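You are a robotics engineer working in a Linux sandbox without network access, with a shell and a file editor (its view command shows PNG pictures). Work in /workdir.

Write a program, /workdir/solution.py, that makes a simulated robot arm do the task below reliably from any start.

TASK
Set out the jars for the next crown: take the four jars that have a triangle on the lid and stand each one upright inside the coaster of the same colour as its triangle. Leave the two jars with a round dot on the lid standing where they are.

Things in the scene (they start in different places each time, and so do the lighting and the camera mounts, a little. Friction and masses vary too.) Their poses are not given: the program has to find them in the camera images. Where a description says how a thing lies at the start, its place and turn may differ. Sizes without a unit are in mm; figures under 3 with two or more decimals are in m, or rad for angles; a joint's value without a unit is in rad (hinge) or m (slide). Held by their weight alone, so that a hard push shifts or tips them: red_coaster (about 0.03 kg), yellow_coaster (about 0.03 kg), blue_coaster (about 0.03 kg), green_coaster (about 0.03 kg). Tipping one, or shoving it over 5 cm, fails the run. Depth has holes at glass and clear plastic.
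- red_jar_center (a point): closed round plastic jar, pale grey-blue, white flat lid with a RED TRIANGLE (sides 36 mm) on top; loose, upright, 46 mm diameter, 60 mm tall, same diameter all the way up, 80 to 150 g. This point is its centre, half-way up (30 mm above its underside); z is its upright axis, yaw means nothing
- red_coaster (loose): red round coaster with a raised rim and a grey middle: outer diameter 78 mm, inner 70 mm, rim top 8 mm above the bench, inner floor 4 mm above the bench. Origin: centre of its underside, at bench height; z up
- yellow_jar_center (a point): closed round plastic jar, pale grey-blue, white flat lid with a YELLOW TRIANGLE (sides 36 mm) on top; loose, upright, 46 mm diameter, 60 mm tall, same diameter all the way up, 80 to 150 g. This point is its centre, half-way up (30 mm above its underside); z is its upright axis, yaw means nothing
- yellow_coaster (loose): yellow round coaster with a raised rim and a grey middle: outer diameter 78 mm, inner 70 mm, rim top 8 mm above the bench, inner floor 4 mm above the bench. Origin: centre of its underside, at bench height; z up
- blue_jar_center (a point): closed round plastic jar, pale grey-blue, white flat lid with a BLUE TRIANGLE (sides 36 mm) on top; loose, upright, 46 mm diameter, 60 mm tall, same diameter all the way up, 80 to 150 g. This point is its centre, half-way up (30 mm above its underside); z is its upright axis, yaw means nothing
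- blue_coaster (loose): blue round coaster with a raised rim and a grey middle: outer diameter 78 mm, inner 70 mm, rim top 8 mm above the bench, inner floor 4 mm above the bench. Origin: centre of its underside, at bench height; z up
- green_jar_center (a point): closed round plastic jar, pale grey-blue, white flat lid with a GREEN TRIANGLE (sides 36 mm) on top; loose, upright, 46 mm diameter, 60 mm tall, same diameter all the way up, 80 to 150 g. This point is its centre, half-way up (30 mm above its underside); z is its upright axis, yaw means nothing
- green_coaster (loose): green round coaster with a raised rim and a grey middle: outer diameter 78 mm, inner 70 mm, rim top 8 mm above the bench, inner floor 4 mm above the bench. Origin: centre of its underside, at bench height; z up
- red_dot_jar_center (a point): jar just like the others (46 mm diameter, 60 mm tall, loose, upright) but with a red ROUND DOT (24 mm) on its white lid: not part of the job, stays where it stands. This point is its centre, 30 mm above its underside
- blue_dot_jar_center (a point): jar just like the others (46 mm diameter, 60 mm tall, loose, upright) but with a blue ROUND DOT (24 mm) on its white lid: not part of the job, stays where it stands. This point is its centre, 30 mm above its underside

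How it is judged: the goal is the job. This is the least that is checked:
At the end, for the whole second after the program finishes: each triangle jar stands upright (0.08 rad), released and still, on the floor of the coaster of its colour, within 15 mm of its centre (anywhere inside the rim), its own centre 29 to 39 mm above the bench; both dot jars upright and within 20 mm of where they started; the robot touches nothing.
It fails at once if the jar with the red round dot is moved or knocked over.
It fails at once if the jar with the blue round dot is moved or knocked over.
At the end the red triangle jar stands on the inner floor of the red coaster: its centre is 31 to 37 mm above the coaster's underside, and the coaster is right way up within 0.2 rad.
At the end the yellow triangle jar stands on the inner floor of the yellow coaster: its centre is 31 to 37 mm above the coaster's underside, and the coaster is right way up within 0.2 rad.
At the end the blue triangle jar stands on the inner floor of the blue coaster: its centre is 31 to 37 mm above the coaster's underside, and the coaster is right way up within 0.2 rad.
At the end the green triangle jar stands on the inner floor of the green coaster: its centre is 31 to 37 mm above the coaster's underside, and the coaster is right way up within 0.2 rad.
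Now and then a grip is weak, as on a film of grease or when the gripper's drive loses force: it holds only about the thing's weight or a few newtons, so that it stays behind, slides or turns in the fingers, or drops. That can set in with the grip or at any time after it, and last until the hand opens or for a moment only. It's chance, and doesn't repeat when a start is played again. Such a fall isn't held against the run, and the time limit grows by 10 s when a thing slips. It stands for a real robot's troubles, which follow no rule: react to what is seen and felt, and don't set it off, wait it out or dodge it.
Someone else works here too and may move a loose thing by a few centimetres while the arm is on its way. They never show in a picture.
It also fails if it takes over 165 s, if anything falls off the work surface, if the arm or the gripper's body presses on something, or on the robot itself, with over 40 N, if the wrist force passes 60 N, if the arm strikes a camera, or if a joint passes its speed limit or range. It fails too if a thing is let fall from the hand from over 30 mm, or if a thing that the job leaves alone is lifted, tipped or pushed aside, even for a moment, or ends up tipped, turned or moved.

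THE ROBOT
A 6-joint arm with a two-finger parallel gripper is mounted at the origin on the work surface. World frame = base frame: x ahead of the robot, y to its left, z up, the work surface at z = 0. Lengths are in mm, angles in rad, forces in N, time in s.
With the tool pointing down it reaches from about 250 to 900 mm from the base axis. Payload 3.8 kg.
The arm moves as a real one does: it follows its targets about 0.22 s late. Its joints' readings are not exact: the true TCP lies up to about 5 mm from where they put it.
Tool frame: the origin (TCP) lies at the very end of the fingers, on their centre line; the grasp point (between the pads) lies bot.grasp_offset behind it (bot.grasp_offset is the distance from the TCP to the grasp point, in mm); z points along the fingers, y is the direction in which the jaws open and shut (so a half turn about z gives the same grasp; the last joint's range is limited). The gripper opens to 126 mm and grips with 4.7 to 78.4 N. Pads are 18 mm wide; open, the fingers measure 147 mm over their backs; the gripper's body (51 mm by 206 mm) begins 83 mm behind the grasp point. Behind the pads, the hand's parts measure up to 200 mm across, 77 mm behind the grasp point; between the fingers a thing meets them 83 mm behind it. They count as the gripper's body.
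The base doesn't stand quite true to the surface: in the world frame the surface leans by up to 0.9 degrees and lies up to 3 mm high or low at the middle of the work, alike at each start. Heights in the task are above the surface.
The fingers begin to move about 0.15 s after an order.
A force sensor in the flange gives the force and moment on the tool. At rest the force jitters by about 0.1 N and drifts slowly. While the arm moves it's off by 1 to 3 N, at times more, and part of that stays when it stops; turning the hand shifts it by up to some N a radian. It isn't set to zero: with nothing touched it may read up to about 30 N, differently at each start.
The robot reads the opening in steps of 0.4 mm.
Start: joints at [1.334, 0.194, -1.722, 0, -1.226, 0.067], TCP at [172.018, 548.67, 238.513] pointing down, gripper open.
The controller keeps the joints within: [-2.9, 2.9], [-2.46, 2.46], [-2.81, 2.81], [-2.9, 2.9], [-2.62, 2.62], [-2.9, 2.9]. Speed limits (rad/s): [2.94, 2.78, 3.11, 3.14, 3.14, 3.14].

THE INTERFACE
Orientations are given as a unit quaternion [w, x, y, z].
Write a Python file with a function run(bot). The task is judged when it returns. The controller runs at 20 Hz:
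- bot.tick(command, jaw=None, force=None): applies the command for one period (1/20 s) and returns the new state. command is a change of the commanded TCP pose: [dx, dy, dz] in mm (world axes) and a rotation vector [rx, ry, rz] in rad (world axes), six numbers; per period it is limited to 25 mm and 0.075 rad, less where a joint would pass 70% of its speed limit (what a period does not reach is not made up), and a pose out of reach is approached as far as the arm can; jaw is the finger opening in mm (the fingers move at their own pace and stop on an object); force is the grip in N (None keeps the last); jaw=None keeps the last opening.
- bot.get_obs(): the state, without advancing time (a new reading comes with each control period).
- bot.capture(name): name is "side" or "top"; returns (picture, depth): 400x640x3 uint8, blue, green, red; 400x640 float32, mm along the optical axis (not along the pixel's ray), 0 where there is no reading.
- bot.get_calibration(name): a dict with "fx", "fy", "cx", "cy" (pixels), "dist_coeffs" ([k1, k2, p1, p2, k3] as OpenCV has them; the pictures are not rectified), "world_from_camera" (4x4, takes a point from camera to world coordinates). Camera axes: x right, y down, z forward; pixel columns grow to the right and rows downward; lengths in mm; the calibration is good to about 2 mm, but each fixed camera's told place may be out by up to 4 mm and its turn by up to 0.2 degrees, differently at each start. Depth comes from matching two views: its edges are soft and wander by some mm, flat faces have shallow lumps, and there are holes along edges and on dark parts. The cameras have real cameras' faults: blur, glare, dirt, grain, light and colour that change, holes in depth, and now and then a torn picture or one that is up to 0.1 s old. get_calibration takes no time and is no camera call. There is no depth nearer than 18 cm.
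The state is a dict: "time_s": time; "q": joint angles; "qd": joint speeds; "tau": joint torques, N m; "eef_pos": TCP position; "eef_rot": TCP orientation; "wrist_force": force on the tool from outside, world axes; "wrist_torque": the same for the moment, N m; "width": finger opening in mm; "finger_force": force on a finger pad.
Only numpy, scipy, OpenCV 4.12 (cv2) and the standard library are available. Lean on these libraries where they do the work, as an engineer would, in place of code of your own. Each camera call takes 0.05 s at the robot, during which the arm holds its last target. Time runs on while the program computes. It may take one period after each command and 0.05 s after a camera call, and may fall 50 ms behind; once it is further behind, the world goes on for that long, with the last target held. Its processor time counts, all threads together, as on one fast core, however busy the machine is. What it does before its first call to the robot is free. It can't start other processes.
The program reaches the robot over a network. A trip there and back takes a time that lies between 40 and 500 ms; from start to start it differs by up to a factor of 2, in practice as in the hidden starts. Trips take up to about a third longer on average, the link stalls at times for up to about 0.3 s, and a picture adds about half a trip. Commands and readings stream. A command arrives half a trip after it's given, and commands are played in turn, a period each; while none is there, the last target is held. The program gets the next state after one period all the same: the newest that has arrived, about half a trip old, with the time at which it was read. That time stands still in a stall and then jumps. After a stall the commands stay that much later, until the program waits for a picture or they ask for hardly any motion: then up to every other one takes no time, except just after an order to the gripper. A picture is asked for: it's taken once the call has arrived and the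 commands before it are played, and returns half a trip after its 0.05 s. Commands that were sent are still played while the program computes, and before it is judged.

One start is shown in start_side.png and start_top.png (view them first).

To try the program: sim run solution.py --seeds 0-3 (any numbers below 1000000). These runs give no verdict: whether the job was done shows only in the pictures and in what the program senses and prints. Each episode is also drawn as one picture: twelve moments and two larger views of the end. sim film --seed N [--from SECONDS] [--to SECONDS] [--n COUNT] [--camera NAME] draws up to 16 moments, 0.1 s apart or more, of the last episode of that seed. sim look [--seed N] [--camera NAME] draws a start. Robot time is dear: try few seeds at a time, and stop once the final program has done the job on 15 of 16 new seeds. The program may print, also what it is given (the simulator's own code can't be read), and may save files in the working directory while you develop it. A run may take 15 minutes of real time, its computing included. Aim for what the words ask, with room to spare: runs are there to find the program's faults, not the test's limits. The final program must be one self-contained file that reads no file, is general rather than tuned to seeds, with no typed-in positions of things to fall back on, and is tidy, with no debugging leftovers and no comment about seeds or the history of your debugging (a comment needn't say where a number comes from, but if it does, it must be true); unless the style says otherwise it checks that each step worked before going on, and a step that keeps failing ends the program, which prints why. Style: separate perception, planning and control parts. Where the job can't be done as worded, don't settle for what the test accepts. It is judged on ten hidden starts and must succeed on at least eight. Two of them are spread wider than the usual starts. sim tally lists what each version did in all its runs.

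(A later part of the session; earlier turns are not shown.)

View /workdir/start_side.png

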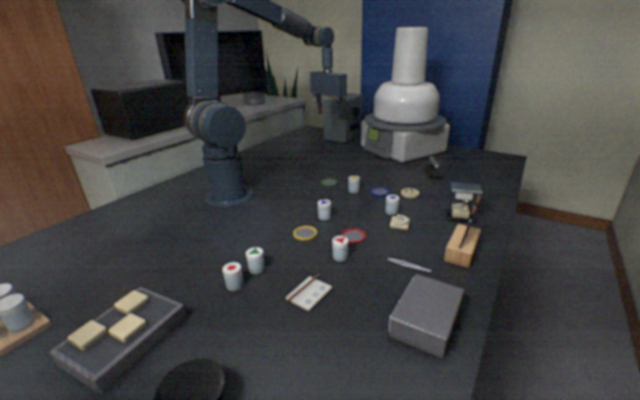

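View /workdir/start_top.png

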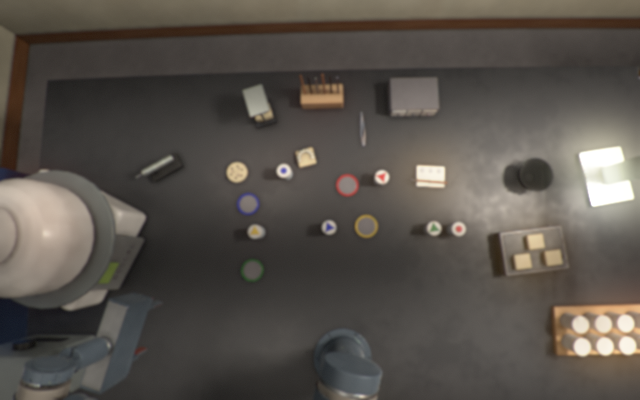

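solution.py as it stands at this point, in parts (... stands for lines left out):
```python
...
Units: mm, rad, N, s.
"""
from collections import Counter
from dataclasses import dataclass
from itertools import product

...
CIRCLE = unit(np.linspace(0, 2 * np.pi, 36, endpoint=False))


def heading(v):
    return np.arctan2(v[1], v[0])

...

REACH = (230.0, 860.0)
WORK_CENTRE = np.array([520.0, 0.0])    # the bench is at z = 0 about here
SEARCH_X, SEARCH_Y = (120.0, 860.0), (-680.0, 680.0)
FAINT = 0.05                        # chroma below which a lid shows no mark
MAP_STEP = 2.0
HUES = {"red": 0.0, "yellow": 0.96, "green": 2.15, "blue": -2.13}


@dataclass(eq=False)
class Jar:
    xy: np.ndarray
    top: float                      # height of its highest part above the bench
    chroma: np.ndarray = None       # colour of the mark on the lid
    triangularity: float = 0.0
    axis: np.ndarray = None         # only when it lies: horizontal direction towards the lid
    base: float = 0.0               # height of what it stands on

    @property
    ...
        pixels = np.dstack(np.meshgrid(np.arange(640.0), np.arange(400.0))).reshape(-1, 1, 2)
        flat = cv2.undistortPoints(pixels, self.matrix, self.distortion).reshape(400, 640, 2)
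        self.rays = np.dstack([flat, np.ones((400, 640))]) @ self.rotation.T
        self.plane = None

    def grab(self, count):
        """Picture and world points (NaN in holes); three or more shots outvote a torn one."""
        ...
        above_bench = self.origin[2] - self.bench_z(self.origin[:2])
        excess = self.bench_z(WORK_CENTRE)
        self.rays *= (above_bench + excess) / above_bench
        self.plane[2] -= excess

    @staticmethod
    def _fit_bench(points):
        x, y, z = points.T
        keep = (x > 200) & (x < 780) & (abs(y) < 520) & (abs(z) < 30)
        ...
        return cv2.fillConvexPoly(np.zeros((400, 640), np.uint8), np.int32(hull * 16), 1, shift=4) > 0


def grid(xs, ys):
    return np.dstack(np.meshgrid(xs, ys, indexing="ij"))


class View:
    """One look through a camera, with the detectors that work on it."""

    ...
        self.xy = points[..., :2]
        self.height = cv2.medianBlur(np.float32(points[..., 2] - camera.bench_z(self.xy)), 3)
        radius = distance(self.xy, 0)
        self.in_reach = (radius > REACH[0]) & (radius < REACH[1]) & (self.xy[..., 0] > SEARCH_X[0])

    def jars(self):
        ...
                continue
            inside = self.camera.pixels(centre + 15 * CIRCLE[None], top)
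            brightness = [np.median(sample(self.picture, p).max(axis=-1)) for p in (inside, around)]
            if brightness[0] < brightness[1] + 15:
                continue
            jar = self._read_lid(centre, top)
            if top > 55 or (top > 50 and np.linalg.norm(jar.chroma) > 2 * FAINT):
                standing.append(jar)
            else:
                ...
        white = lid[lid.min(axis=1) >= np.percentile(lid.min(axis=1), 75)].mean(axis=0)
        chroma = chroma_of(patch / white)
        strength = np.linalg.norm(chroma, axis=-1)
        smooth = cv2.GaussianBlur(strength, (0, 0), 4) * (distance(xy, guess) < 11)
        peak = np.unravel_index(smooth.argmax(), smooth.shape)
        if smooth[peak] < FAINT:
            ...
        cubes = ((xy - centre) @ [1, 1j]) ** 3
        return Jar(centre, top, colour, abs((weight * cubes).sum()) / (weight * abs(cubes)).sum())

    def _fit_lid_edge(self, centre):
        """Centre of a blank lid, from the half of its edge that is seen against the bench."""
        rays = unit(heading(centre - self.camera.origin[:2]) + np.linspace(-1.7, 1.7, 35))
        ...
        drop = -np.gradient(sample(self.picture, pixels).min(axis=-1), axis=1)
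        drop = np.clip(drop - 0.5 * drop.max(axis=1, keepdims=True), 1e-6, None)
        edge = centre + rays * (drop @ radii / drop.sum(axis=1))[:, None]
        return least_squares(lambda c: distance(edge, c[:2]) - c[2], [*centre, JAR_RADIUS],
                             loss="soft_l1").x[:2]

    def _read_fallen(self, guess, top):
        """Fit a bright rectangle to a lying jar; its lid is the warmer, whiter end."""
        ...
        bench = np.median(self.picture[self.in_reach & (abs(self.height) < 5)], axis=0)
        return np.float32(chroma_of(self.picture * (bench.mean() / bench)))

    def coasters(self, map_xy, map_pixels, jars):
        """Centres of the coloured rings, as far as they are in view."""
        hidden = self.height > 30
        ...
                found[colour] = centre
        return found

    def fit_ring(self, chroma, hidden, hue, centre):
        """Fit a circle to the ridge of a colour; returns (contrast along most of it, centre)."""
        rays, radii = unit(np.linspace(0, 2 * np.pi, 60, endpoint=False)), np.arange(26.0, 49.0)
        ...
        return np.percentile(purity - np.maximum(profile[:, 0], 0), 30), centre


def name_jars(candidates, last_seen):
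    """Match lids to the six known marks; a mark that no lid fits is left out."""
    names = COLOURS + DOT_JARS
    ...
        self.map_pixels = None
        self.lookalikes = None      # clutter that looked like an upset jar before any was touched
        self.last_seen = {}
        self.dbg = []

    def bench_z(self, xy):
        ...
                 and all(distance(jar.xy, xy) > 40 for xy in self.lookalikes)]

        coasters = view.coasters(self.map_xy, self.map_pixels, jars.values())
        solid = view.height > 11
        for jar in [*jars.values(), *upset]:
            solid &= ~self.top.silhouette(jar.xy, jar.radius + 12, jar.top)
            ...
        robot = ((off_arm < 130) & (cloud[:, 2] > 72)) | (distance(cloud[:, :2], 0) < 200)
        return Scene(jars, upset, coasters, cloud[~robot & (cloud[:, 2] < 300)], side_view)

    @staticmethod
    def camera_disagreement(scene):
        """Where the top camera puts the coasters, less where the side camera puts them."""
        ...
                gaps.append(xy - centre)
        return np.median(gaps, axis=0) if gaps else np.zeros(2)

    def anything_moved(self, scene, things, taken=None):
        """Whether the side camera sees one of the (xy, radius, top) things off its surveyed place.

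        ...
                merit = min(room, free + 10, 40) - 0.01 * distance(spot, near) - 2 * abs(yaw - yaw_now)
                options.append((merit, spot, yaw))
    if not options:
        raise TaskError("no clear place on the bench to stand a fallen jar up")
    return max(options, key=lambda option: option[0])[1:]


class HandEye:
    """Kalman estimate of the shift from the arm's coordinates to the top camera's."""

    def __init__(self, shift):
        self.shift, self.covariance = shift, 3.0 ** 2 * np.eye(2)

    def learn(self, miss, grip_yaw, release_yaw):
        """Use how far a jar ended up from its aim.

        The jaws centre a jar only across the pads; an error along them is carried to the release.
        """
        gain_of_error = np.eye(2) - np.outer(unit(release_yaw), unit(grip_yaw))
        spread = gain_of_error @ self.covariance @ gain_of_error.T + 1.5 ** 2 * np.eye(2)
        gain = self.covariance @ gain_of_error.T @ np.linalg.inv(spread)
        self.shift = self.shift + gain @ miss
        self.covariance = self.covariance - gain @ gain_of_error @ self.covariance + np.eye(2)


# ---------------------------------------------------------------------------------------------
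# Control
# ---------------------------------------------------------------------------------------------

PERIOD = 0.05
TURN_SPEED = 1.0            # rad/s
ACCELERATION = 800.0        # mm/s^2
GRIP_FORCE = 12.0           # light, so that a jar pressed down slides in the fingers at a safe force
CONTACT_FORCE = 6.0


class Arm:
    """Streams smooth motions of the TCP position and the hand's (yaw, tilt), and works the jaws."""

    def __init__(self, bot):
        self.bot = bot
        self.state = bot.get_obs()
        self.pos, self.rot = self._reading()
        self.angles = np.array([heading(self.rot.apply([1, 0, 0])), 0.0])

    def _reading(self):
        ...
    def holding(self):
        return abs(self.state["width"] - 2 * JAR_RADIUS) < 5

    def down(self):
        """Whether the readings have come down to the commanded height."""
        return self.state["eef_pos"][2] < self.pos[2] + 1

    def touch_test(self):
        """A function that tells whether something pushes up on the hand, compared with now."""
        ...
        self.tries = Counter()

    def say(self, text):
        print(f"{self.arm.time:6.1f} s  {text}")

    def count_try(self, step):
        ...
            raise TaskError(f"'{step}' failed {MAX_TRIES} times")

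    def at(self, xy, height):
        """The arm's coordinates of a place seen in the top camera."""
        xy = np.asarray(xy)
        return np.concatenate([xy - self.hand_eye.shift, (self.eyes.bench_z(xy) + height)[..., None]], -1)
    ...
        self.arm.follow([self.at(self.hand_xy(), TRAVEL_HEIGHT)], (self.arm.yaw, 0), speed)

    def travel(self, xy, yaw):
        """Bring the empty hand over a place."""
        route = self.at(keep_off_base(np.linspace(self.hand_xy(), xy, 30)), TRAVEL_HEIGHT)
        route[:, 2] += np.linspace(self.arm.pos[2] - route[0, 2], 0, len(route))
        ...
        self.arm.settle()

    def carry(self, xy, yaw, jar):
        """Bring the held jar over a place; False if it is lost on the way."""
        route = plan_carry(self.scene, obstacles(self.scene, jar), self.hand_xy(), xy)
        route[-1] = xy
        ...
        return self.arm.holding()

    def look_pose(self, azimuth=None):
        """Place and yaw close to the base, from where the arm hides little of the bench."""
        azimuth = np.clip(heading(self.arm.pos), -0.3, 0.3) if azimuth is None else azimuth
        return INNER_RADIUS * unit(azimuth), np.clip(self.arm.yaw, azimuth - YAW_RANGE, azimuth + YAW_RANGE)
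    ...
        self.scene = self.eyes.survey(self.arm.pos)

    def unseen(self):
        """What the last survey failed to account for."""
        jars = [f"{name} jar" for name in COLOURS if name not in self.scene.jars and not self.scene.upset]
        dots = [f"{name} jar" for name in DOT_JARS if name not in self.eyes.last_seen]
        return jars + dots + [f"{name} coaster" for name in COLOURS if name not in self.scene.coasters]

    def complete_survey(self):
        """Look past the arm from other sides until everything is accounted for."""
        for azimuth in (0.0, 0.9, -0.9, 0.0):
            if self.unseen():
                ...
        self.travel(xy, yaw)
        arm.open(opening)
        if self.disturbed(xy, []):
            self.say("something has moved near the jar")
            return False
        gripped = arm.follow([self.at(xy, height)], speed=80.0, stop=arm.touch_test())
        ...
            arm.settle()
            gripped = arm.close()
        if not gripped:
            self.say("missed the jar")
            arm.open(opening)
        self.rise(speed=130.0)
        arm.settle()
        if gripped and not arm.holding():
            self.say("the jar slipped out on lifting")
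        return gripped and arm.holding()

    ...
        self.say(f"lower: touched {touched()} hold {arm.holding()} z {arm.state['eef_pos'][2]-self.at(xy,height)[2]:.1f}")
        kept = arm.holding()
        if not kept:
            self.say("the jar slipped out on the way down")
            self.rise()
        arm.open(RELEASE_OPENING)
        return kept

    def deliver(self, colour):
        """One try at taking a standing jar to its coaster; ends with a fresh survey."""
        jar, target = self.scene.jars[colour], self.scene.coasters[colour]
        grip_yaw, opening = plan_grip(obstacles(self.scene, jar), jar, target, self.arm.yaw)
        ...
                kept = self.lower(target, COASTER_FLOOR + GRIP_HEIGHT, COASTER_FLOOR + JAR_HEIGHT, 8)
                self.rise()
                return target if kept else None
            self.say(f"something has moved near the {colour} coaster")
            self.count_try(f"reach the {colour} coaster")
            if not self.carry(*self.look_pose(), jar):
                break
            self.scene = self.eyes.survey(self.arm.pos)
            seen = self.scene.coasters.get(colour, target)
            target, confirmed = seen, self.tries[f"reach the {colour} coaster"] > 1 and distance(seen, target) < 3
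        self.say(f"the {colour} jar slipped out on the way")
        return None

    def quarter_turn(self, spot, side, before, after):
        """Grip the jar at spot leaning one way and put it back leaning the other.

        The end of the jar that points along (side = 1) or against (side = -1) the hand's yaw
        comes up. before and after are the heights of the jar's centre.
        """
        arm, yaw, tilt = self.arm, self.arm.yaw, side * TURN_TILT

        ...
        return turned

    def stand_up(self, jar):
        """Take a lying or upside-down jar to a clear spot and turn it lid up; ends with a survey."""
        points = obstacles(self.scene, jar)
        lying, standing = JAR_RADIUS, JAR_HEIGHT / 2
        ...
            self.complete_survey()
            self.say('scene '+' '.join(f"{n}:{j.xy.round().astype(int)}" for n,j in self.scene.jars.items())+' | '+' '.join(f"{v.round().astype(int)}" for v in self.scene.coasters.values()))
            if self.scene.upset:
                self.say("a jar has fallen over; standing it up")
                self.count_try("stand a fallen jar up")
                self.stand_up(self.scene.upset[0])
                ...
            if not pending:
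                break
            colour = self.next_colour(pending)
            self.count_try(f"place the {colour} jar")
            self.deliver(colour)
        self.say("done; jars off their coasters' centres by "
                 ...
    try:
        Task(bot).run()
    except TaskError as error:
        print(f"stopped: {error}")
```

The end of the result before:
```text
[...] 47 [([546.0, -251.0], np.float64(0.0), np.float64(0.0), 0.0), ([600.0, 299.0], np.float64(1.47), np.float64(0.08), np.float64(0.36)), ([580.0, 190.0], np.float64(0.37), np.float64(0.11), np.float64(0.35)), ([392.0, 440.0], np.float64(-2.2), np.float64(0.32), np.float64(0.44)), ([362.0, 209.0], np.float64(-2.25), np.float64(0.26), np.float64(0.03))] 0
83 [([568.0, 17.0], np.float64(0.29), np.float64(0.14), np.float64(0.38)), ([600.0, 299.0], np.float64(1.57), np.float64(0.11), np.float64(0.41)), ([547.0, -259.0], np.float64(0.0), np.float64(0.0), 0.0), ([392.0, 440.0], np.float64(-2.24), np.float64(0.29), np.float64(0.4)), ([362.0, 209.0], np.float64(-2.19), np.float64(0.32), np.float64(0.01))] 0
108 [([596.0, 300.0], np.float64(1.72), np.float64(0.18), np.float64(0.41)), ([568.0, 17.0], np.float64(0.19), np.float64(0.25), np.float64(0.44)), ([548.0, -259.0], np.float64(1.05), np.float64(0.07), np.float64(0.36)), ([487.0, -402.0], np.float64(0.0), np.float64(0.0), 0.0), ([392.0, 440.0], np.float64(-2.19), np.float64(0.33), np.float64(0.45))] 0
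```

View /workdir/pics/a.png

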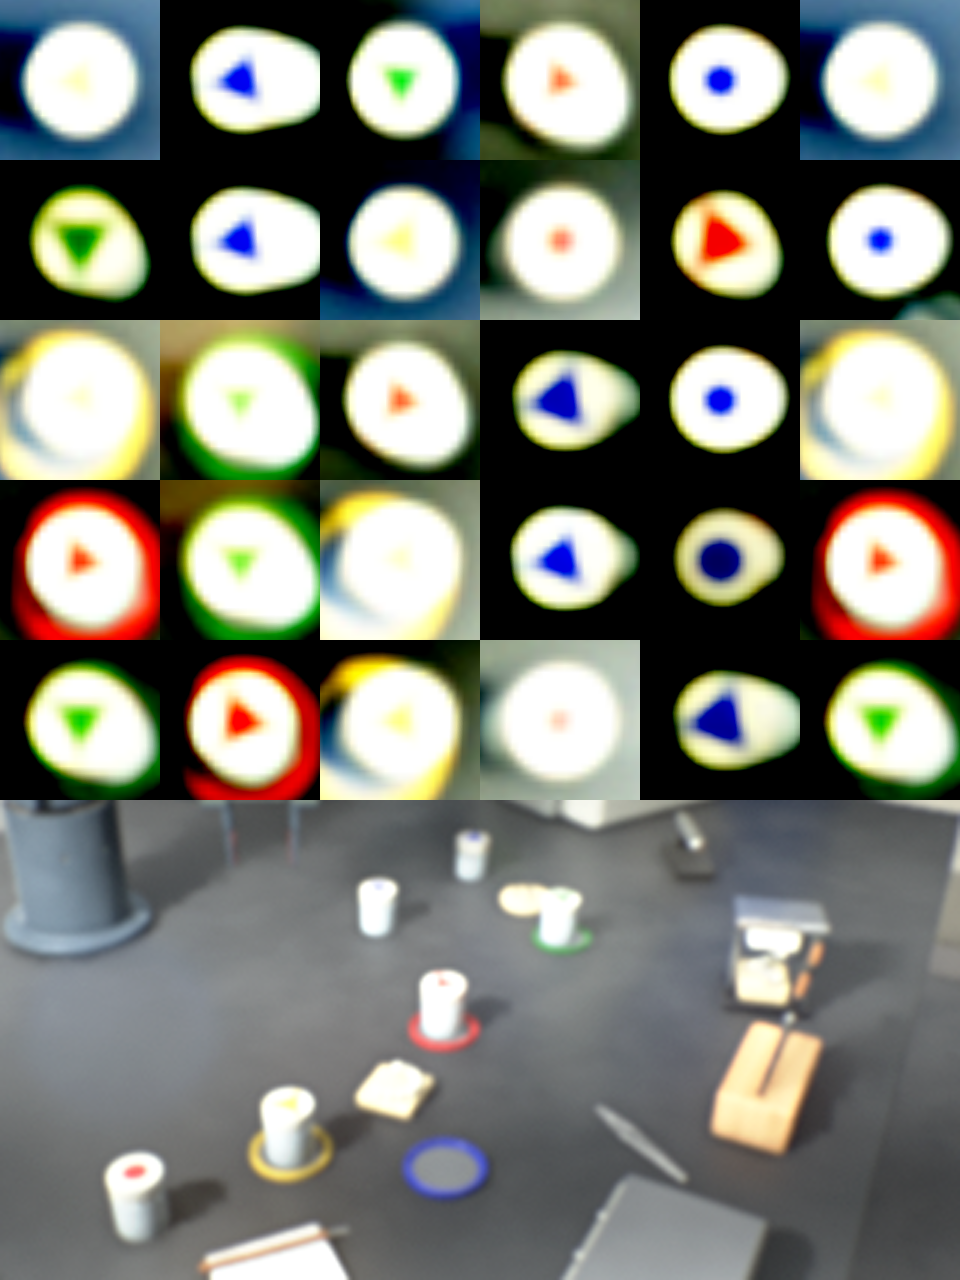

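```bash
cd /workdir; python3 - <<'E'
def sub(s,a,b):
    assert a in s,a
    return s.replace(a,b)
s=open('p_perc.py').read()
s=sub(s,"FAINT = 0.05                        # chroma below which a lid shows no mark\n","FAINT = 0.12                            # chroma of a mark that glare has nearly wiped out\n")
s=sub(s,"    triangularity: float = 0.0\n","    triangularity: float = 0.0\n    dazzling: bool = False          # the lid is overexposed\n")
s=sub(s,"    chroma: np.ndarray = None       # colour of the mark on the lid","    chroma: complex = 0j            # colour of the mark on the lid, zero if none shows")
s=sub(s,"np.linalg.norm(jar.chroma) > 2 * FAINT","abs(jar.chroma) > FAINT")
s=sub(s,"            if brightness[0] < brightness[1] + 15:","            if brightness[0] < min(brightness[1] + 15, 235):")
a=s.index("        smooth = cv2.GaussianBlur(strength"); b=s.index("    def _fit_lid_edge")
s=s[:a]+'''        smooth = cv2.GaussianBlur(strength, (0, 0), 3)
        smooth *= (smooth == cv2.dilate(smooth, np.ones((5, 5)))) & (distance(xy, guess) < 12)
        peak = np.unravel_index(smooth.argmax(), smooth.shape)
        dazzling = white.min() > 245
        if smooth[peak] < (0.012 if dazzling else 0.06):    # clipped white is free of grain
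            return Jar(self._fit_lid_edge(guess), top, dazzling=dazzling)
        centre = xy[peak]
        colour = chroma[distance(xy, centre) < 5].mean(axis=0)
        ink = np.clip(chroma @ colour / (colour @ colour) - 0.25, 0, None)
        for _ in range(4):
            blobs = ndimage.label((ink > 0) & (distance(xy, centre) < 20))[0]
            weight = ink * (blobs == blobs[peak]) + 1e-9
            centre = np.tensordot(weight, xy, 2) / weight.sum()
        cubes = ((xy - centre) @ [1, 1j]) ** 3
        triangularity = abs((weight * cubes).sum()) / (weight * abs(cubes)).sum()
        return Jar(centre, top, complex(*colour), triangularity, dazzling)

'''+s[b:]
s=sub(s,'''        return least_squares(lambda c: distance(edge, c[:2]) - c[2], [*centre, JAR_RADIUS],
                             loss="soft_l1").x[:2]
''','''        fit = least_squares(lambda c: distance(edge, c[:2]) - c[2], [*centre, JAR_RADIUS], loss="soft_l1")
        plausible = distance(fit.x[:2], centre) < 9 and np.median(abs(fit.fun)) < 1
        return fit.x[:2] if plausible else centre
''')
a=s.index("    def coasters("); b=s.index("    def fit_ring")
s=s[:a]+'''    def coasters(self, jars, least_contrast):
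        """Centres of the flat coloured rings, as far as they are in view."""
        hidden = self.height > 30
        for jar in jars:
            hidden |= self.camera.silhouette(jar.xy, jar.radius + 1, jar.top)
        hidden, chroma = np.float32(hidden), self.chroma()
        steps = np.arange(-52, 53, MAP_STEP)
        radius = np.linalg.norm(grid(steps, steps), axis=-1)
        bands = [abs(radius - r) < 3 for r in (RIM_RADIUS, RIM_RADIUS - 12, RIM_RADIUS + 12)]
        kernel = sum(w * band / band.sum() for w, band in zip((1, -0.5, -0.5), bands))
        response = cv2.filter2D(sample(chroma, self.camera.map_pixels), -1, kernel)

        def flat(xy):
            middle = sample(self.height, self.camera.pixels(xy + 15 * CIRCLE[None], COASTER_FLOOR))
            return np.percentile(middle, 30) < 10 or any(distance(jar.xy, xy) < 55 for jar in jars)

        found = {}
        for colour in COLOURS:
            hue = unit(HUES[colour])
            score = response @ hue - abs(response @ unit(HUES[colour] + np.pi / 2))
            peaks = np.argwhere((score == cv2.dilate(score, np.ones((21, 21)))) & (score > 1.5))
            guesses = [MAP[tuple(p)] for p in sorted(peaks, key=lambda p: -score[tuple(p)])[:5]]
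            rings = [self.fit_ring(chroma, hidden, hue, xy) for xy in guesses if flat(xy)]
            contrast, centre = max(rings, key=lambda ring: ring[0], default=(0, None))
            if contrast > least_contrast:
                found[colour] = centre
        return found

'''+s[b:]
s=sub(s,'''def grid(xs, ys):
    return np.dstack(np.meshgrid(xs, ys, indexing="ij"))


''','')
s=sub(s,"def heading(v):",'''def grid(xs, ys):
    return np.dstack(np.meshgrid(xs, ys, indexing="ij"))


def heading(v):''')
s=sub(s,"SEARCH_X, SEARCH_Y = (120.0, 860.0), (-680.0, 680.0)\n","")
s=sub(s,"MAP_STEP = 2.0\n","MAP_STEP = 2.0\nMAP = grid(np.arange(120, 861, MAP_STEP), np.arange(-680, 681, MAP_STEP))   # bench within reach\n")
s=sub(s,"SEARCH_X[0]","MAP[0, 0, 0]")
s=sub(s,"        self.plane = None\n","        self.plane = self.map_pixels = None\n")
s=sub(s,"        self.plane[2] -= excess\n",'''        self.plane[2] -= excess
        between = np.float32(np.dstack(np.indices(MAP.shape[:2])[::-1]) / 5)
        self.map_pixels = sample(self.pixels(MAP[::5, ::5], RIM_HEIGHT - 2), between)
''')
a=s.index("def name_jars"); b=s.index("        solid = view.height > 11")
s=s[:a]+'''def name_jars(candidates):
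    """Match lids to the six known marks; a mark that no lid fits is left out."""
    names = COLOURS + DOT_JARS
    cost = np.ones((len(names), len(candidates) + len(names)))
    for (i, name), (j, jar) in product(enumerate(names), enumerate(candidates)):
        colour = name.split()[0]
        if not jar.chroma:
            # Glare wipes out marks, the yellow one first. Without glare this is a jar's underside.
            cost[i, j] = (0.6 if colour == "yellow" else 0.9) if jar.dazzling else 3.0
            continue
        tolerance = 0.8 if abs(jar.chroma) > FAINT else 1.3
        cost[i, j] = abs(wrap(np.angle(jar.chroma) - HUES[colour])) / tolerance
        if colour in ("red", "blue"):
            likeness = np.clip((jar.triangularity - 0.08) / 0.2, 0, 1)
            cost[i, j] += 1.2 * (likeness if name in DOT_JARS else 1 - likeness)
    rows, cols = linear_sum_assignment(cost)
    return {names[i]: candidates[j] for i, j in zip(rows, cols) if j < len(candidates)}


class Perception:
    """Surveys the bench and remembers enough to see through spells of glare."""

    def __init__(self, bot):
        self.top, self.side = Camera(bot, "top"), Camera(bot, "side")
        self.lookalikes = None      # clutter that looked like an upset jar before any was touched
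        self.disagreement = None    # where the top camera puts things, less where the side one does
        self.known_jars, self.known_coasters = {}, {}
        self.dbg = []

    def bench_z(self, xy):
        return (self.top.bench_z(xy) + self.side.bench_z(xy)) / 2

    def expect(self, name, xy):
        """Note that the robot has put a jar at xy."""
        self.known_jars[name] = replace(self.known_jars[name], xy=xy)

    def _find_jars(self, view):
        standing, lying = view.jars()
        for jar, known in product(standing, self.known_jars.values()):
            faded = abs(jar.chroma) < min(FAINT, abs(known.chroma))
            if faded and jar.dazzling and distance(jar.xy, known.xy) < 15:
                jar.chroma, jar.triangularity = known.chroma, known.triangularity
        jars = name_jars(standing)
        self.known_jars.update(jars)
        upset = lying + [jar for jar in standing if not jar.chroma and not jar.dazzling]
        if self.lookalikes is None:
            self.lookalikes = [jar.xy for jar in upset]
        if all(colour in jars for colour in COLOURS):
            return jars, []
        return jars, [jar for jar in upset if all(distance(jar.xy, xy) > 40 for xy in self.lookalikes)]

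    def _find_coasters(self, view, side_view, jars):
        """From the top; failing that from the side; failing that where they were last seen."""
        found = view.coasters(jars, 4)
        if self.disagreement is None:
            chroma, hidden = side_view.chroma(), np.float32(side_view.height > 22)
            gaps = []
            for colour, xy in found.items():
                contrast, centre = side_view.fit_ring(chroma, hidden, unit(HUES[colour]), xy)
                if contrast > 10 and distance(xy, centre) < 18:
                    gaps.append(xy - centre)
            self.disagreement = np.median(gaps, axis=0) if gaps else np.zeros(2)
        if len(found) < len(COLOURS):
            for colour, xy in side_view.coasters(jars, 12).items():
                known, xy = self.known_coasters.get(colour), xy + self.disagreement
                if colour not in found and (known is None or 10 < distance(xy, known) < 60):
                    found[colour] = xy
        self.known_coasters.update(found)
        return dict(self.known_coasters)

    def survey(self, tcp):
        """Find everything on the bench; tcp tells which points are the robot itself."""
        view, side_view = View(self.top, 3), View(self.side, 3 if self.side.plane is None else 1)
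        jars, upset = self._find_jars(view)
        coasters = self._find_coasters(view, side_view, [*jars.values(), *upset])
'''+s[b:]
a=s.index("    @staticmethod\n    def camera_disagreement"); b=s.index("    def anything_moved")
s=s[:a]+s[b:]
s=sub(s,"from dataclasses import dataclass","from dataclasses import dataclass, replace")
open('p_perc.py','w').write(s)

s=open('p_plan.py').read()
a=s.index("class HandEye")
s=s[:a]+'''class HandEye:
    """Kalman estimate of where the top camera sees the TCP, less where the arm reads it.

    Its terms are a shift in x and y, the arm's error along and across its reach, and the
    camera's scale error per 400 mm.
    """

    def __init__(self, camera_disagreement):
        # The truth lies between the two cameras, and this arm reaches a little less far than it reads.
        self.terms = np.r_[0.45 * camera_disagreement, -4.0, 1.0, 0.0]
        self.covariance = np.diag([2.0, 2.0, 2.5, 1.5, 1.2]) ** 2

    @staticmethod
    def _basis(xy):
        x, y = np.moveaxis(xy / distance(xy, 0)[..., None], -1, 0)
        u, v = np.moveaxis((xy - WORK_CENTRE) / 400, -1, 0)
        one, zero = np.ones_like(x), np.zeros_like(x)
        return np.stack([np.stack([one, zero, x, -y, u], -1), np.stack([zero, one, y, x, v], -1)], -2)

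    def error(self, xy):
        return self._basis(xy) @ self.terms

    def learn(self, seen_before, grip, seen_after, release):
        """Use where a jar was seen before and after a move, and the (xy, yaw) of grip and release.

        The jaws centre a jar only across the pads; an error along them is carried to the release.
        """
        (grip_xy, grip_yaw), (release_xy, release_yaw) = grip, release
        carried = np.outer(unit(release_yaw), unit(grip_yaw))
        model = self._basis(seen_after) - carried @ self._basis(seen_before)
        surprise = seen_after - release_xy - carried @ (seen_before - grip_xy) - model @ self.terms
        if np.linalg.norm(surprise) < 12:   # more than that is a disturbance
            spread = model @ self.covariance @ model.T + 1.2 ** 2 * np.eye(2)
            gain = self.covariance @ model.T @ np.linalg.inv(spread)
            self.terms = self.terms + gain @ surprise
            self.covariance += np.diag([0.5, 0.5, 0, 0, 0]) - gain @ model @ self.covariance
'''
open('p_plan.py','w').write(s)

s=open('p_ctrl.py').read()
s=sub(s,'''    def down(self):
        """Whether the readings have come down to the commanded height."""
        return self.state["eef_pos"][2] < self.pos[2] + 1
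''','''    def place_read(self):
        """(xy, yaw) of the hand as the arm reads it."""
        return self._reading()[0][:2], self.yaw

    def height_read(self):
        return self.state["eef_pos"][2]

    def down(self, within=1.5):
        """Whether the readings have come down to the commanded height."""
        return self.height_read() < self.pos[2] + within
''')
open('p_ctrl.py','w').write(s)
E
cat > p_task.py <<'E'


# ---------------------------------------------------------------------------------------------
# Task
# ---------------------------------------------------------------------------------------------

# How near a lid must be to its coaster's centre. A jar has 12 mm of play, but one that rests on
# the rim leans inwards and can show as little as 7 mm, so more is allowed only if the hand felt
# the jar touch down at the floor's level.
SEATED, SEATED_IF_FELT = 5.5, 8.0
MAX_TRIES = 6
LAST_START = 148.0      # a move begun later than this would overrun the time limit


class Task:
    def __init__(self, bot):
        self.arm, self.eyes = Arm(bot), Perception(bot)
        self.scene = self.eyes.survey(self.arm.pos)
        self.hand_eye = HandEye(self.eyes.disagreement)
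        self.tries = Counter()
        self.felt_floor = {}

    def say(self, text):
        print(f"{self.arm.time:6.1f} s  {text}")

    def count_try(self, step):
        self.tries[step] += 1
        if self.tries[step] > MAX_TRIES:
            raise TaskError(f"failed {MAX_TRIES} times to {step}")

    def at(self, xy, height):
        """The arm's coordinates of a place seen in the top camera."""
        z = self.eyes.bench_z(xy) + height
        return np.concatenate([xy - self.hand_eye.error(xy), z[..., None]], axis=-1)

    def hand_xy(self):
        return self.arm.pos[:2] + self.hand_eye.error(self.arm.pos[:2])

    # Moving about

    def rise(self, speed=200.0):
        self.arm.follow([self.at(self.hand_xy(), TRAVEL_HEIGHT)], (self.arm.yaw, 0), speed)

    def travel(self, xy, yaw):
        """Bring the empty hand over a place."""
        route = self.at(keep_off_base(np.linspace(self.hand_xy(), xy, 30)), TRAVEL_HEIGHT)
        route[:, 2] += np.linspace(self.arm.pos[2] - route[0, 2], 0, len(route))
        route[-1] = self.at(xy, TRAVEL_HEIGHT)
        self.arm.follow(route, (yaw, 0))
        self.arm.settle()

    def carry(self, xy, yaw, jar):
        """Bring the held jar over a place; False if it is lost on the way."""
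        route = plan_carry(self.scene, obstacles(self.scene, jar), self.hand_xy(), xy)
        route[-1] = xy
        self.arm.follow(self.at(route, TRAVEL_HEIGHT), (yaw, 0), 300.0, lambda: not self.arm.holding())
        self.arm.settle()
        if not self.arm.holding():
            self.say("the jar slipped out on the way")
        return self.arm.holding()

    # Looking

    def look_pose(self, azimuth=None):
        """Place and yaw close to the base, from where the arm hides little of the bench."""
        if azimuth is None:
            azimuth = np.clip(heading(self.arm.pos), -0.3, 0.3)
        yaw = np.clip(self.arm.yaw, azimuth - YAW_RANGE, azimuth + YAW_RANGE)
        return INNER_RADIUS * unit(azimuth), yaw

    def look(self, azimuth=None):
        self.travel(*self.look_pose(azimuth))
        self.scene = self.eyes.survey(self.arm.pos)

    def unseen(self):
        """What the last survey failed to account for."""
        jars = [] if self.scene.upset else [name for name in COLOURS if name not in self.scene.jars]
        jars += [name for name in DOT_JARS if name not in self.eyes.known_jars]
        coasters = [name for name in COLOURS if name not in self.scene.coasters]
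        return ", ".join([f"{name} jar" for name in jars] + [f"{name} coaster" for name in coasters])

    def complete_survey(self):
        """Look past the arm from other sides until everything is accounted for."""
        for azimuth in (0.0, 0.9, -0.9, 0.0):
            if self.unseen():
                self.say(f"not seen: {self.unseen()}; looking again")
                self.look(azimuth)
        if self.unseen():
            raise TaskError(f"cannot find: {self.unseen()}")

    def disturbed(self, xy, things=(), held=None):
        """Last check before going down at xy: have the things, or the jars there, been moved?"""
        jars = [(jar.xy, jar.radius, jar.top) for jar in self.scene.all_jars()
                if jar is not held and distance(jar.xy, xy) < 130]
        r = self.eyes.anything_moved(self.scene, [*things, *jars], held)  # DBG
        if self.eyes.dbg: self.say(str(self.eyes.dbg)); self.eyes.dbg = []  # DBG
        return r  # DBG
        return self.eyes.anything_moved(self.scene, [*things, *jars], held)

    # Handling a jar

    def grip(self, jar, height, yaw, opening):
        """Lift a jar with the fingertips at a height on it; returns the grip's (xy, yaw) or None."""
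        arm = self.arm
        arm.step(jaw=opening)
        self.travel(jar.xy, yaw)
        arm.open(opening)
        if self.disturbed(jar.xy):
            self.say("something has moved near the jar")
            return None
        gripped = arm.follow([self.at(jar.xy, jar.base + height)], speed=90.0, stop=arm.touch_test())
        if gripped:
            arm.settle()
            gripped = arm.close()
        grip = arm.place_read()
        if not gripped:
            self.say("missed the jar")
            arm.open(opening)
        self.rise(speed=150.0)
        arm.settle()
        if gripped and not arm.holding():
            self.say("the jar slipped out on lifting")
        return grip if gripped and arm.holding() else None

    def set_down(self, xy, height, top, extra):
        """Lower the held jar and let go; returns how much higher than expected it came to rest.

        With the jar resting, the fingertips should be at height and its top at top. The hand
        goes up to extra further until it feels the jar touch. The result is infinite if it felt
        nothing, and None if the jar was lost.
        """
        arm = self.arm
        touched = arm.touch_test()

        def done():
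            return touched() or not arm.holding()

        def descend(level, speed, within):
            if not done() and arm.follow([self.at(xy, level)], speed=speed, stop=done):
                arm.wait(1.5, lambda: done() or arm.down(within))

        # Fingers that have lost the jar close over it and would ram it, so the late readings
        # are allowed to catch up on either side of its top.
        descend(top + 7, 150.0, 4)
        descend(top - 5, 60.0, 4)
        descend(height + 7, 100.0, np.inf)
        for depth in np.arange(2, extra + 1, 3):
            descend(height - depth, 25.0, 1.2)
        excess = arm.height_read() - self.at(xy, height)[2] if touched() else np.inf
        self.say(f"lower: {excess:.1f}")  # DBG
        if not arm.holding():
            self.say("the jar slipped out on the way down")
            self.rise()
            excess = None
        arm.open(RELEASE_OPENING)
        return excess

    def reach_coaster(self, colour, jar):
        """Bring the held jar over its coaster, following any change; None if the jar is lost."""
        target, step, trusted = self.scene.coasters[colour], f"reach the {colour} coaster", False
        while self.carry(target, plan_release(obstacles(self.scene, jar), target, self.arm.yaw), jar):
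            if trusted or not self.disturbed(target, [(target, COASTER_RADIUS, RIM_HEIGHT)], jar):
                return target
            self.say(f"something has moved near the {colour} coaster")
            self.tries[step] += 1
            if not self.carry(*self.look_pose(), jar):
                break
            self.scene = self.eyes.survey(self.arm.pos)
            # Repeated alarms about a coaster that stays put are false ones.
            trusted = self.tries[step] > 1 and distance(self.scene.coasters[colour], target) < 5
            target = self.scene.coasters[colour]
        return None

    def deliver(self, colour):
        """One try at taking a standing jar to its coaster; ends with a fresh survey."""
        jar = self.scene.jars[colour]
        yaw, opening = plan_grip(obstacles(self.scene, jar), jar, self.scene.coasters[colour], self.arm.yaw)
        self.say(f"plan {colour} {jar.xy.round(1)} -> {self.scene.coasters[colour].round(1)} yaw {yaw:.2f} open {opening}")  # DBG
        self.felt_floor[colour] = False
        grip = self.grip(jar, GRIP_HEIGHT, yaw, opening)
        target = self.reach_coaster(colour, jar) if grip else None
        release = None
        if target is not None:
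            excess = self.set_down(target, COASTER_FLOOR + GRIP_HEIGHT, COASTER_FLOOR + JAR_HEIGHT, 8)
            if excess is not None:
                release = self.arm.place_read()
                self.felt_floor[colour] = excess < 2
                self.eyes.expect(colour, target)
            self.rise()
        self.look()
        if release and colour in self.scene.jars:
            self.say(f"miss {(self.scene.jars[colour].xy-target).round(1)} coaster moved {(self.scene.coasters[colour]-target).round(1)} terms {self.hand_eye.terms.round(1)}")  # DBG
            self.hand_eye.learn(jar.xy, grip, self.scene.jars[colour].xy, release)

    def quarter_turn(self, spot, side, before, after):
        """Grip the jar at spot leaning one way and put it back leaning the other.

        The end of the jar that points along (side = 1) or against (side = -1) the hand's yaw
        comes up. before and after are the heights of the jar's centre.
        """
        arm, yaw, tilt = self.arm, self.arm.yaw, side * TURN_TILT

        def tip(height, lean):
            return self.at(spot, height) + SHORT_GRIP * hand_rotation(yaw, lean).apply(UP)

        arm.open(TURN_OPENING)
        arm.follow([tip(before + 8, -tilt)], (yaw, -tilt), 100.0)
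        arm.follow([tip(before, -tilt)], speed=40.0)
        arm.settle()
        if arm.close():
            arm.follow([tip(52, -tilt)], speed=100.0)
            arm.follow([tip(52, tilt)], (yaw, tilt))
            arm.settle()
            touched = arm.touch_test()
            if arm.holding() and arm.follow([tip(after, tilt)], speed=40.0,
                                            stop=lambda: touched() or not arm.holding()):
                arm.wait(1.5, lambda: touched() or arm.down())
        turned = arm.holding()
        arm.open(TURN_OPENING)
        return turned

    def stand_up(self, jar):
        """Take a lying or upside-down jar to a clear spot and turn it lid up; ends with a survey."""
        points = obstacles(self.scene, jar)
        lying, standing = JAR_RADIUS, JAR_HEIGHT / 2
        if jar.axis is None:
            height, side, turns = GRIP_HEIGHT, 1, [(standing, lying), (lying, standing)]
            yaw, opening = plan_grip(points, jar, jar.xy, self.arm.yaw)
        else:
            height, turns = lying - SHORT_GRIP, [(lying, standing)]
            yaw = heading(jar.xy) + wrap(heading(jar.axis) - heading(jar.xy), np.pi)
            side = np.sign(unit(yaw) @ jar.axis)
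            tip = np.r_[jar.xy, jar.base + height]
            _, opening = best_opening(points, tip, yaw)
            if clearance(points, tip, yaw, opening) < 3:
                raise TaskError("a fallen jar lies too close to something else to be gripped")
        spot, sideways = plan_turning_spot(self.scene, points, jar.xy, yaw)
        if self.grip(jar, height, yaw, opening) and self.carry(spot, sideways, jar):
            kept = self.set_down(spot, height, 2 * turns[0][0], 2) is not None
            for before, after in turns:
                kept = kept and self.quarter_turn(spot, side, before, after)
            self.rise()
        self.look()

    # Deciding what to do next

    def offset(self, colour):
        return distance(self.scene.jars[colour].xy, self.scene.coasters[colour])

    def seated(self, colour):
        return self.offset(colour) < (SEATED_IF_FELT if self.felt_floor.get(colour) else SEATED)

    def next_colour(self, pending):
        """The nearest jar that can go; faint marks wait for better light, touch-ups come last."""
        jars = self.scene.jars
        blank = [name for name, jar in jars.items() if not jar.chroma]

        def can_go(colour):
            return not (colour in blank and len(blank) > 1) and all(
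                distance(jar.xy, self.scene.coasters[colour]) > jar.radius + JAR_RADIUS + 6
                for jar in self.scene.all_jars() if jar is not jars[colour])

        return min(filter(can_go, pending), default=None, key=lambda colour: (
            self.offset(colour) < 12, abs(jars[colour].chroma) < FAINT,
            distance(jars[colour].xy, self.hand_xy())))

    def run(self):
        while True:
            self.complete_survey()
            pending = [colour for colour in COLOURS if colour not in self.scene.jars or not self.seated(colour)]
            if not pending:
                break
            if self.arm.time > LAST_START:
                raise TaskError(f"out of time; not confirmed in its coaster: {', '.join(pending)}")
            if self.scene.upset:
                self.say("a jar has fallen over; standing it up")
                self.count_try("stand a fallen jar up")
                self.stand_up(self.scene.upset[0])
            elif colour := self.next_colour(pending):
                self.count_try(f"place the {colour} jar")
                self.deliver(colour)
            else:
                self.count_try(f"find a readable lid and a free coaster for: {', '.join(pending)}")
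                self.look(-np.copysign(0.3, self.arm.pos[1]))
        self.say("done; off centre: " + ", ".join(f"{c} {self.offset(c):.1f} mm" for c in COLOURS))


def run(bot):
    try:
        Task(bot).run()
    except TaskError as error:
        print(f"stopped: {error}")
E
sed -i 's/^        self.dbg = \[\]$/        self.dbg = []  # DBG/; s/\(self.dbg.append.*\)$/\1  # DBG/' p_perc.py
cat > mk.sh <<'E'
cat p_perc.py p_plan.py p_ctrl.py p_task.py > full.py
grep -v '# DBG$' full.py > solution.py
cat full.py rec.py > dev.py
cat >> dev.py <<'F'
_run=run
def run(bot):
    b=Rec(bot)
    try: _run(b)
    finally: b.save()
F
E
sh mk.sh; cat > v9.py <<'E'
import sys,os
exec(open('load.py').read().replace('runs/',sys.argv[1]+'/'))
for f in sorted(glob.glob(sys.argv[1]+'/*.pkl')):
    k=os.path.basename(f)[:-4];print(k)
    for p,s,j,t in surveys(load(k)):
        miss=[n for n in COLOURS+DOT_JARS if n not in s.jars]+[c+'C' for c in COLOURS if c not in s.coasters]
        if k in sys.argv[2:] or miss or s.upset: print('  ',round(t),miss,len(s.upset),*[f'{n[:2]}{n[-1]}({q.xy[0]:.0f},{q.xy[1]:.0f} {abs(q.chroma):.2f})' for n,q in s.jars.items()],'|',*[f'{c[0]}{s.coasters[c].round().astype(int)}' for c in COLOURS if c in s.coasters])
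E
python3 v9.py b1 367976; python3 v9.py lying | cut -c1-40
```

```text
366325
367976
   0 [] 0 red(581,190 0.10) yew(447,-136 0.04) ble(392,440 0.26) grn(445,-24 0.14) ret(487,-401 0.02) blt(362,209 0.25) | r[570  18] y[ 545 -259] b[ 685 -203] g[601 304]
   6 [] 0 red(580,190 0.18) yew(447,-136 0.13) ble(392,440 0.35) grn(445,-24 0.23) ret(487,-401 0.08) blt(363,209 0.32) | r[570  16] y[ 548 -256] b[ 685 -203] g[602 304]
   26 [] 0 red(581,190 0.35) yew(448,-136 0.13) ble(392,440 0.25) grn(599,298 0.21) ret(487,-401 0.09) blt(363,209 0.19) | r[569  15] y[ 545 -256] b[ 687 -202] g[605 307]
   44 [] 0 red(581,190 0.35) yew(547,-251 0.02) ble(392,440 0.26) grn(599,298 0.21) ret(487,-402 0.09) blt(362,209 0.27) | r[570  18] y[ 545 -256] b[ 685 -203] g[604 306]
   47 [] 0 red(580,190 0.35) yew(547,-251 0.03) ble(392,440 0.32) grn(599,298 0.21) ret(487,-401 0.09) blt(362,209 0.26) | r[570  17] y[ 543 -258] b[ 685 -203] g[604 306]
   65 [] 0 red(567,17 0.14) yew(547,-251 0.03) ble(392,440 0.30) grn(599,298 0.21) ret(487,-401 0.09) blt(362,209 0.21) | r[569  14] y[ 543 -257] b[ 686 -202] g[604 306]
   83 [] 0 red(567,17 0.14) yew(547,-258 0.03) ble(392,440 0.29) grn(599,298 0.21) ret(487,-402 0.09) blt(362,209 0.32) | r[569  14] y[ 543 -257] b[ 686 -203] g[604 306]
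   95 ['green', 'blue dot'] 0 red(567,17 0.28) yew(547,-258 0.12) ble(392,440 0.31) ret(487,-401 0.09) | r[570  15] y[ 545 -257] b[ 685 -203] g[599 302]
   108 ['blue dot'] 0 red(567,17 0.25) yew(547,-258 0.12) ble(392,440 0.33) grn(595,299 0.18) ret(487,-401 0.09) | r[570  15] y[ 544 -256] b[ 687 -202] g[599 302]
   129 [] 0 red(567,17 0.27) yew(547,-258 0.12) ble(684,-194 0.30) grn(595,299 0.19) ret(487,-401 0.09) blt(362,209 0.29) | r[570  15] y[ 545 -256] b[ 687 -202] g[599 302]
   147 [] 0 red(567,17 0.30) yew(547,-258 0.15) ble(689,-201 0.22) grn(595,299 0.19) ret(487,-401 0.12) blt(362,209 0.31) | r[570  15] y[ 545 -257] b[ 687 -203] g[599 303]
   165 ['blue dot'] 0 red(567,17 0.21) yew(547,-258 0.15) ble(689,-201 0.22) grn(595,301 0.12) ret(487,-401 0.12) | r[570  15] y[ 545 -256] b[ 685 -203] g[597 300]
372419
380791
   39 ['red dot'] 0 red(588,-53 0.41) yew(444,-440 0.26) ble(587,257 0.37) grn(617,-229 0.29) blt(493,109 0.36) | r[ 436 -117] y[ 447 -445] b[585 257] g[367 245]
391550
394302
   15 ['green', 'red dot'] 0 red(647,-38 0.48) yew(449,-386 0.34) ble(659,193 0.41) blt(386,248 0.40) | r[553 227] y[522 348] b[434 -99] g[ 648 -137]
   27 ['red dot'] 0 red(647,-38 0.49) yew(449,-386 0.33) ble(659,193 0.42) grn(646,-136 0.26) blt(386,248 0.40) | r[553 227] y[522 348] b[434 -99] g[ 649 -137]
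   100 ['red dot'] 0 red(552,226 0.45) yew(523,350 0.39) ble(435,-98 0.43) grn(646,-136 0.25) blt(386,248 0.40) | r[553 228] y[524 349] b[ 435 -100] g[ 648 -137]
396574
399354
358619
   34 ['green'] 1 red(546,-54 0.52) yew(
   68 ['red', 'green'] 2 yew(372,-250 0.
   101 ['red', 'yellow', 'green'] 3 ble(
361683
   32 ['green'] 1 red(488,-116 0.50) yew
   63 ['yellow', 'green'] 2 red(488,-116
   93 ['red', 'yellow', 'green'] 3 ble(3
370126
   68 ['green'] 1 red(391,358 0.45) yew(
   103 ['blue', 'green'] 2 red(390,359 0
398162
   34 ['green'] 1 red(505,-492 0.46) yew
   66 ['yellow', 'green'] 2 red(505,-492
   97 ['yellow', 'blue', 'green'] 3 red(
```

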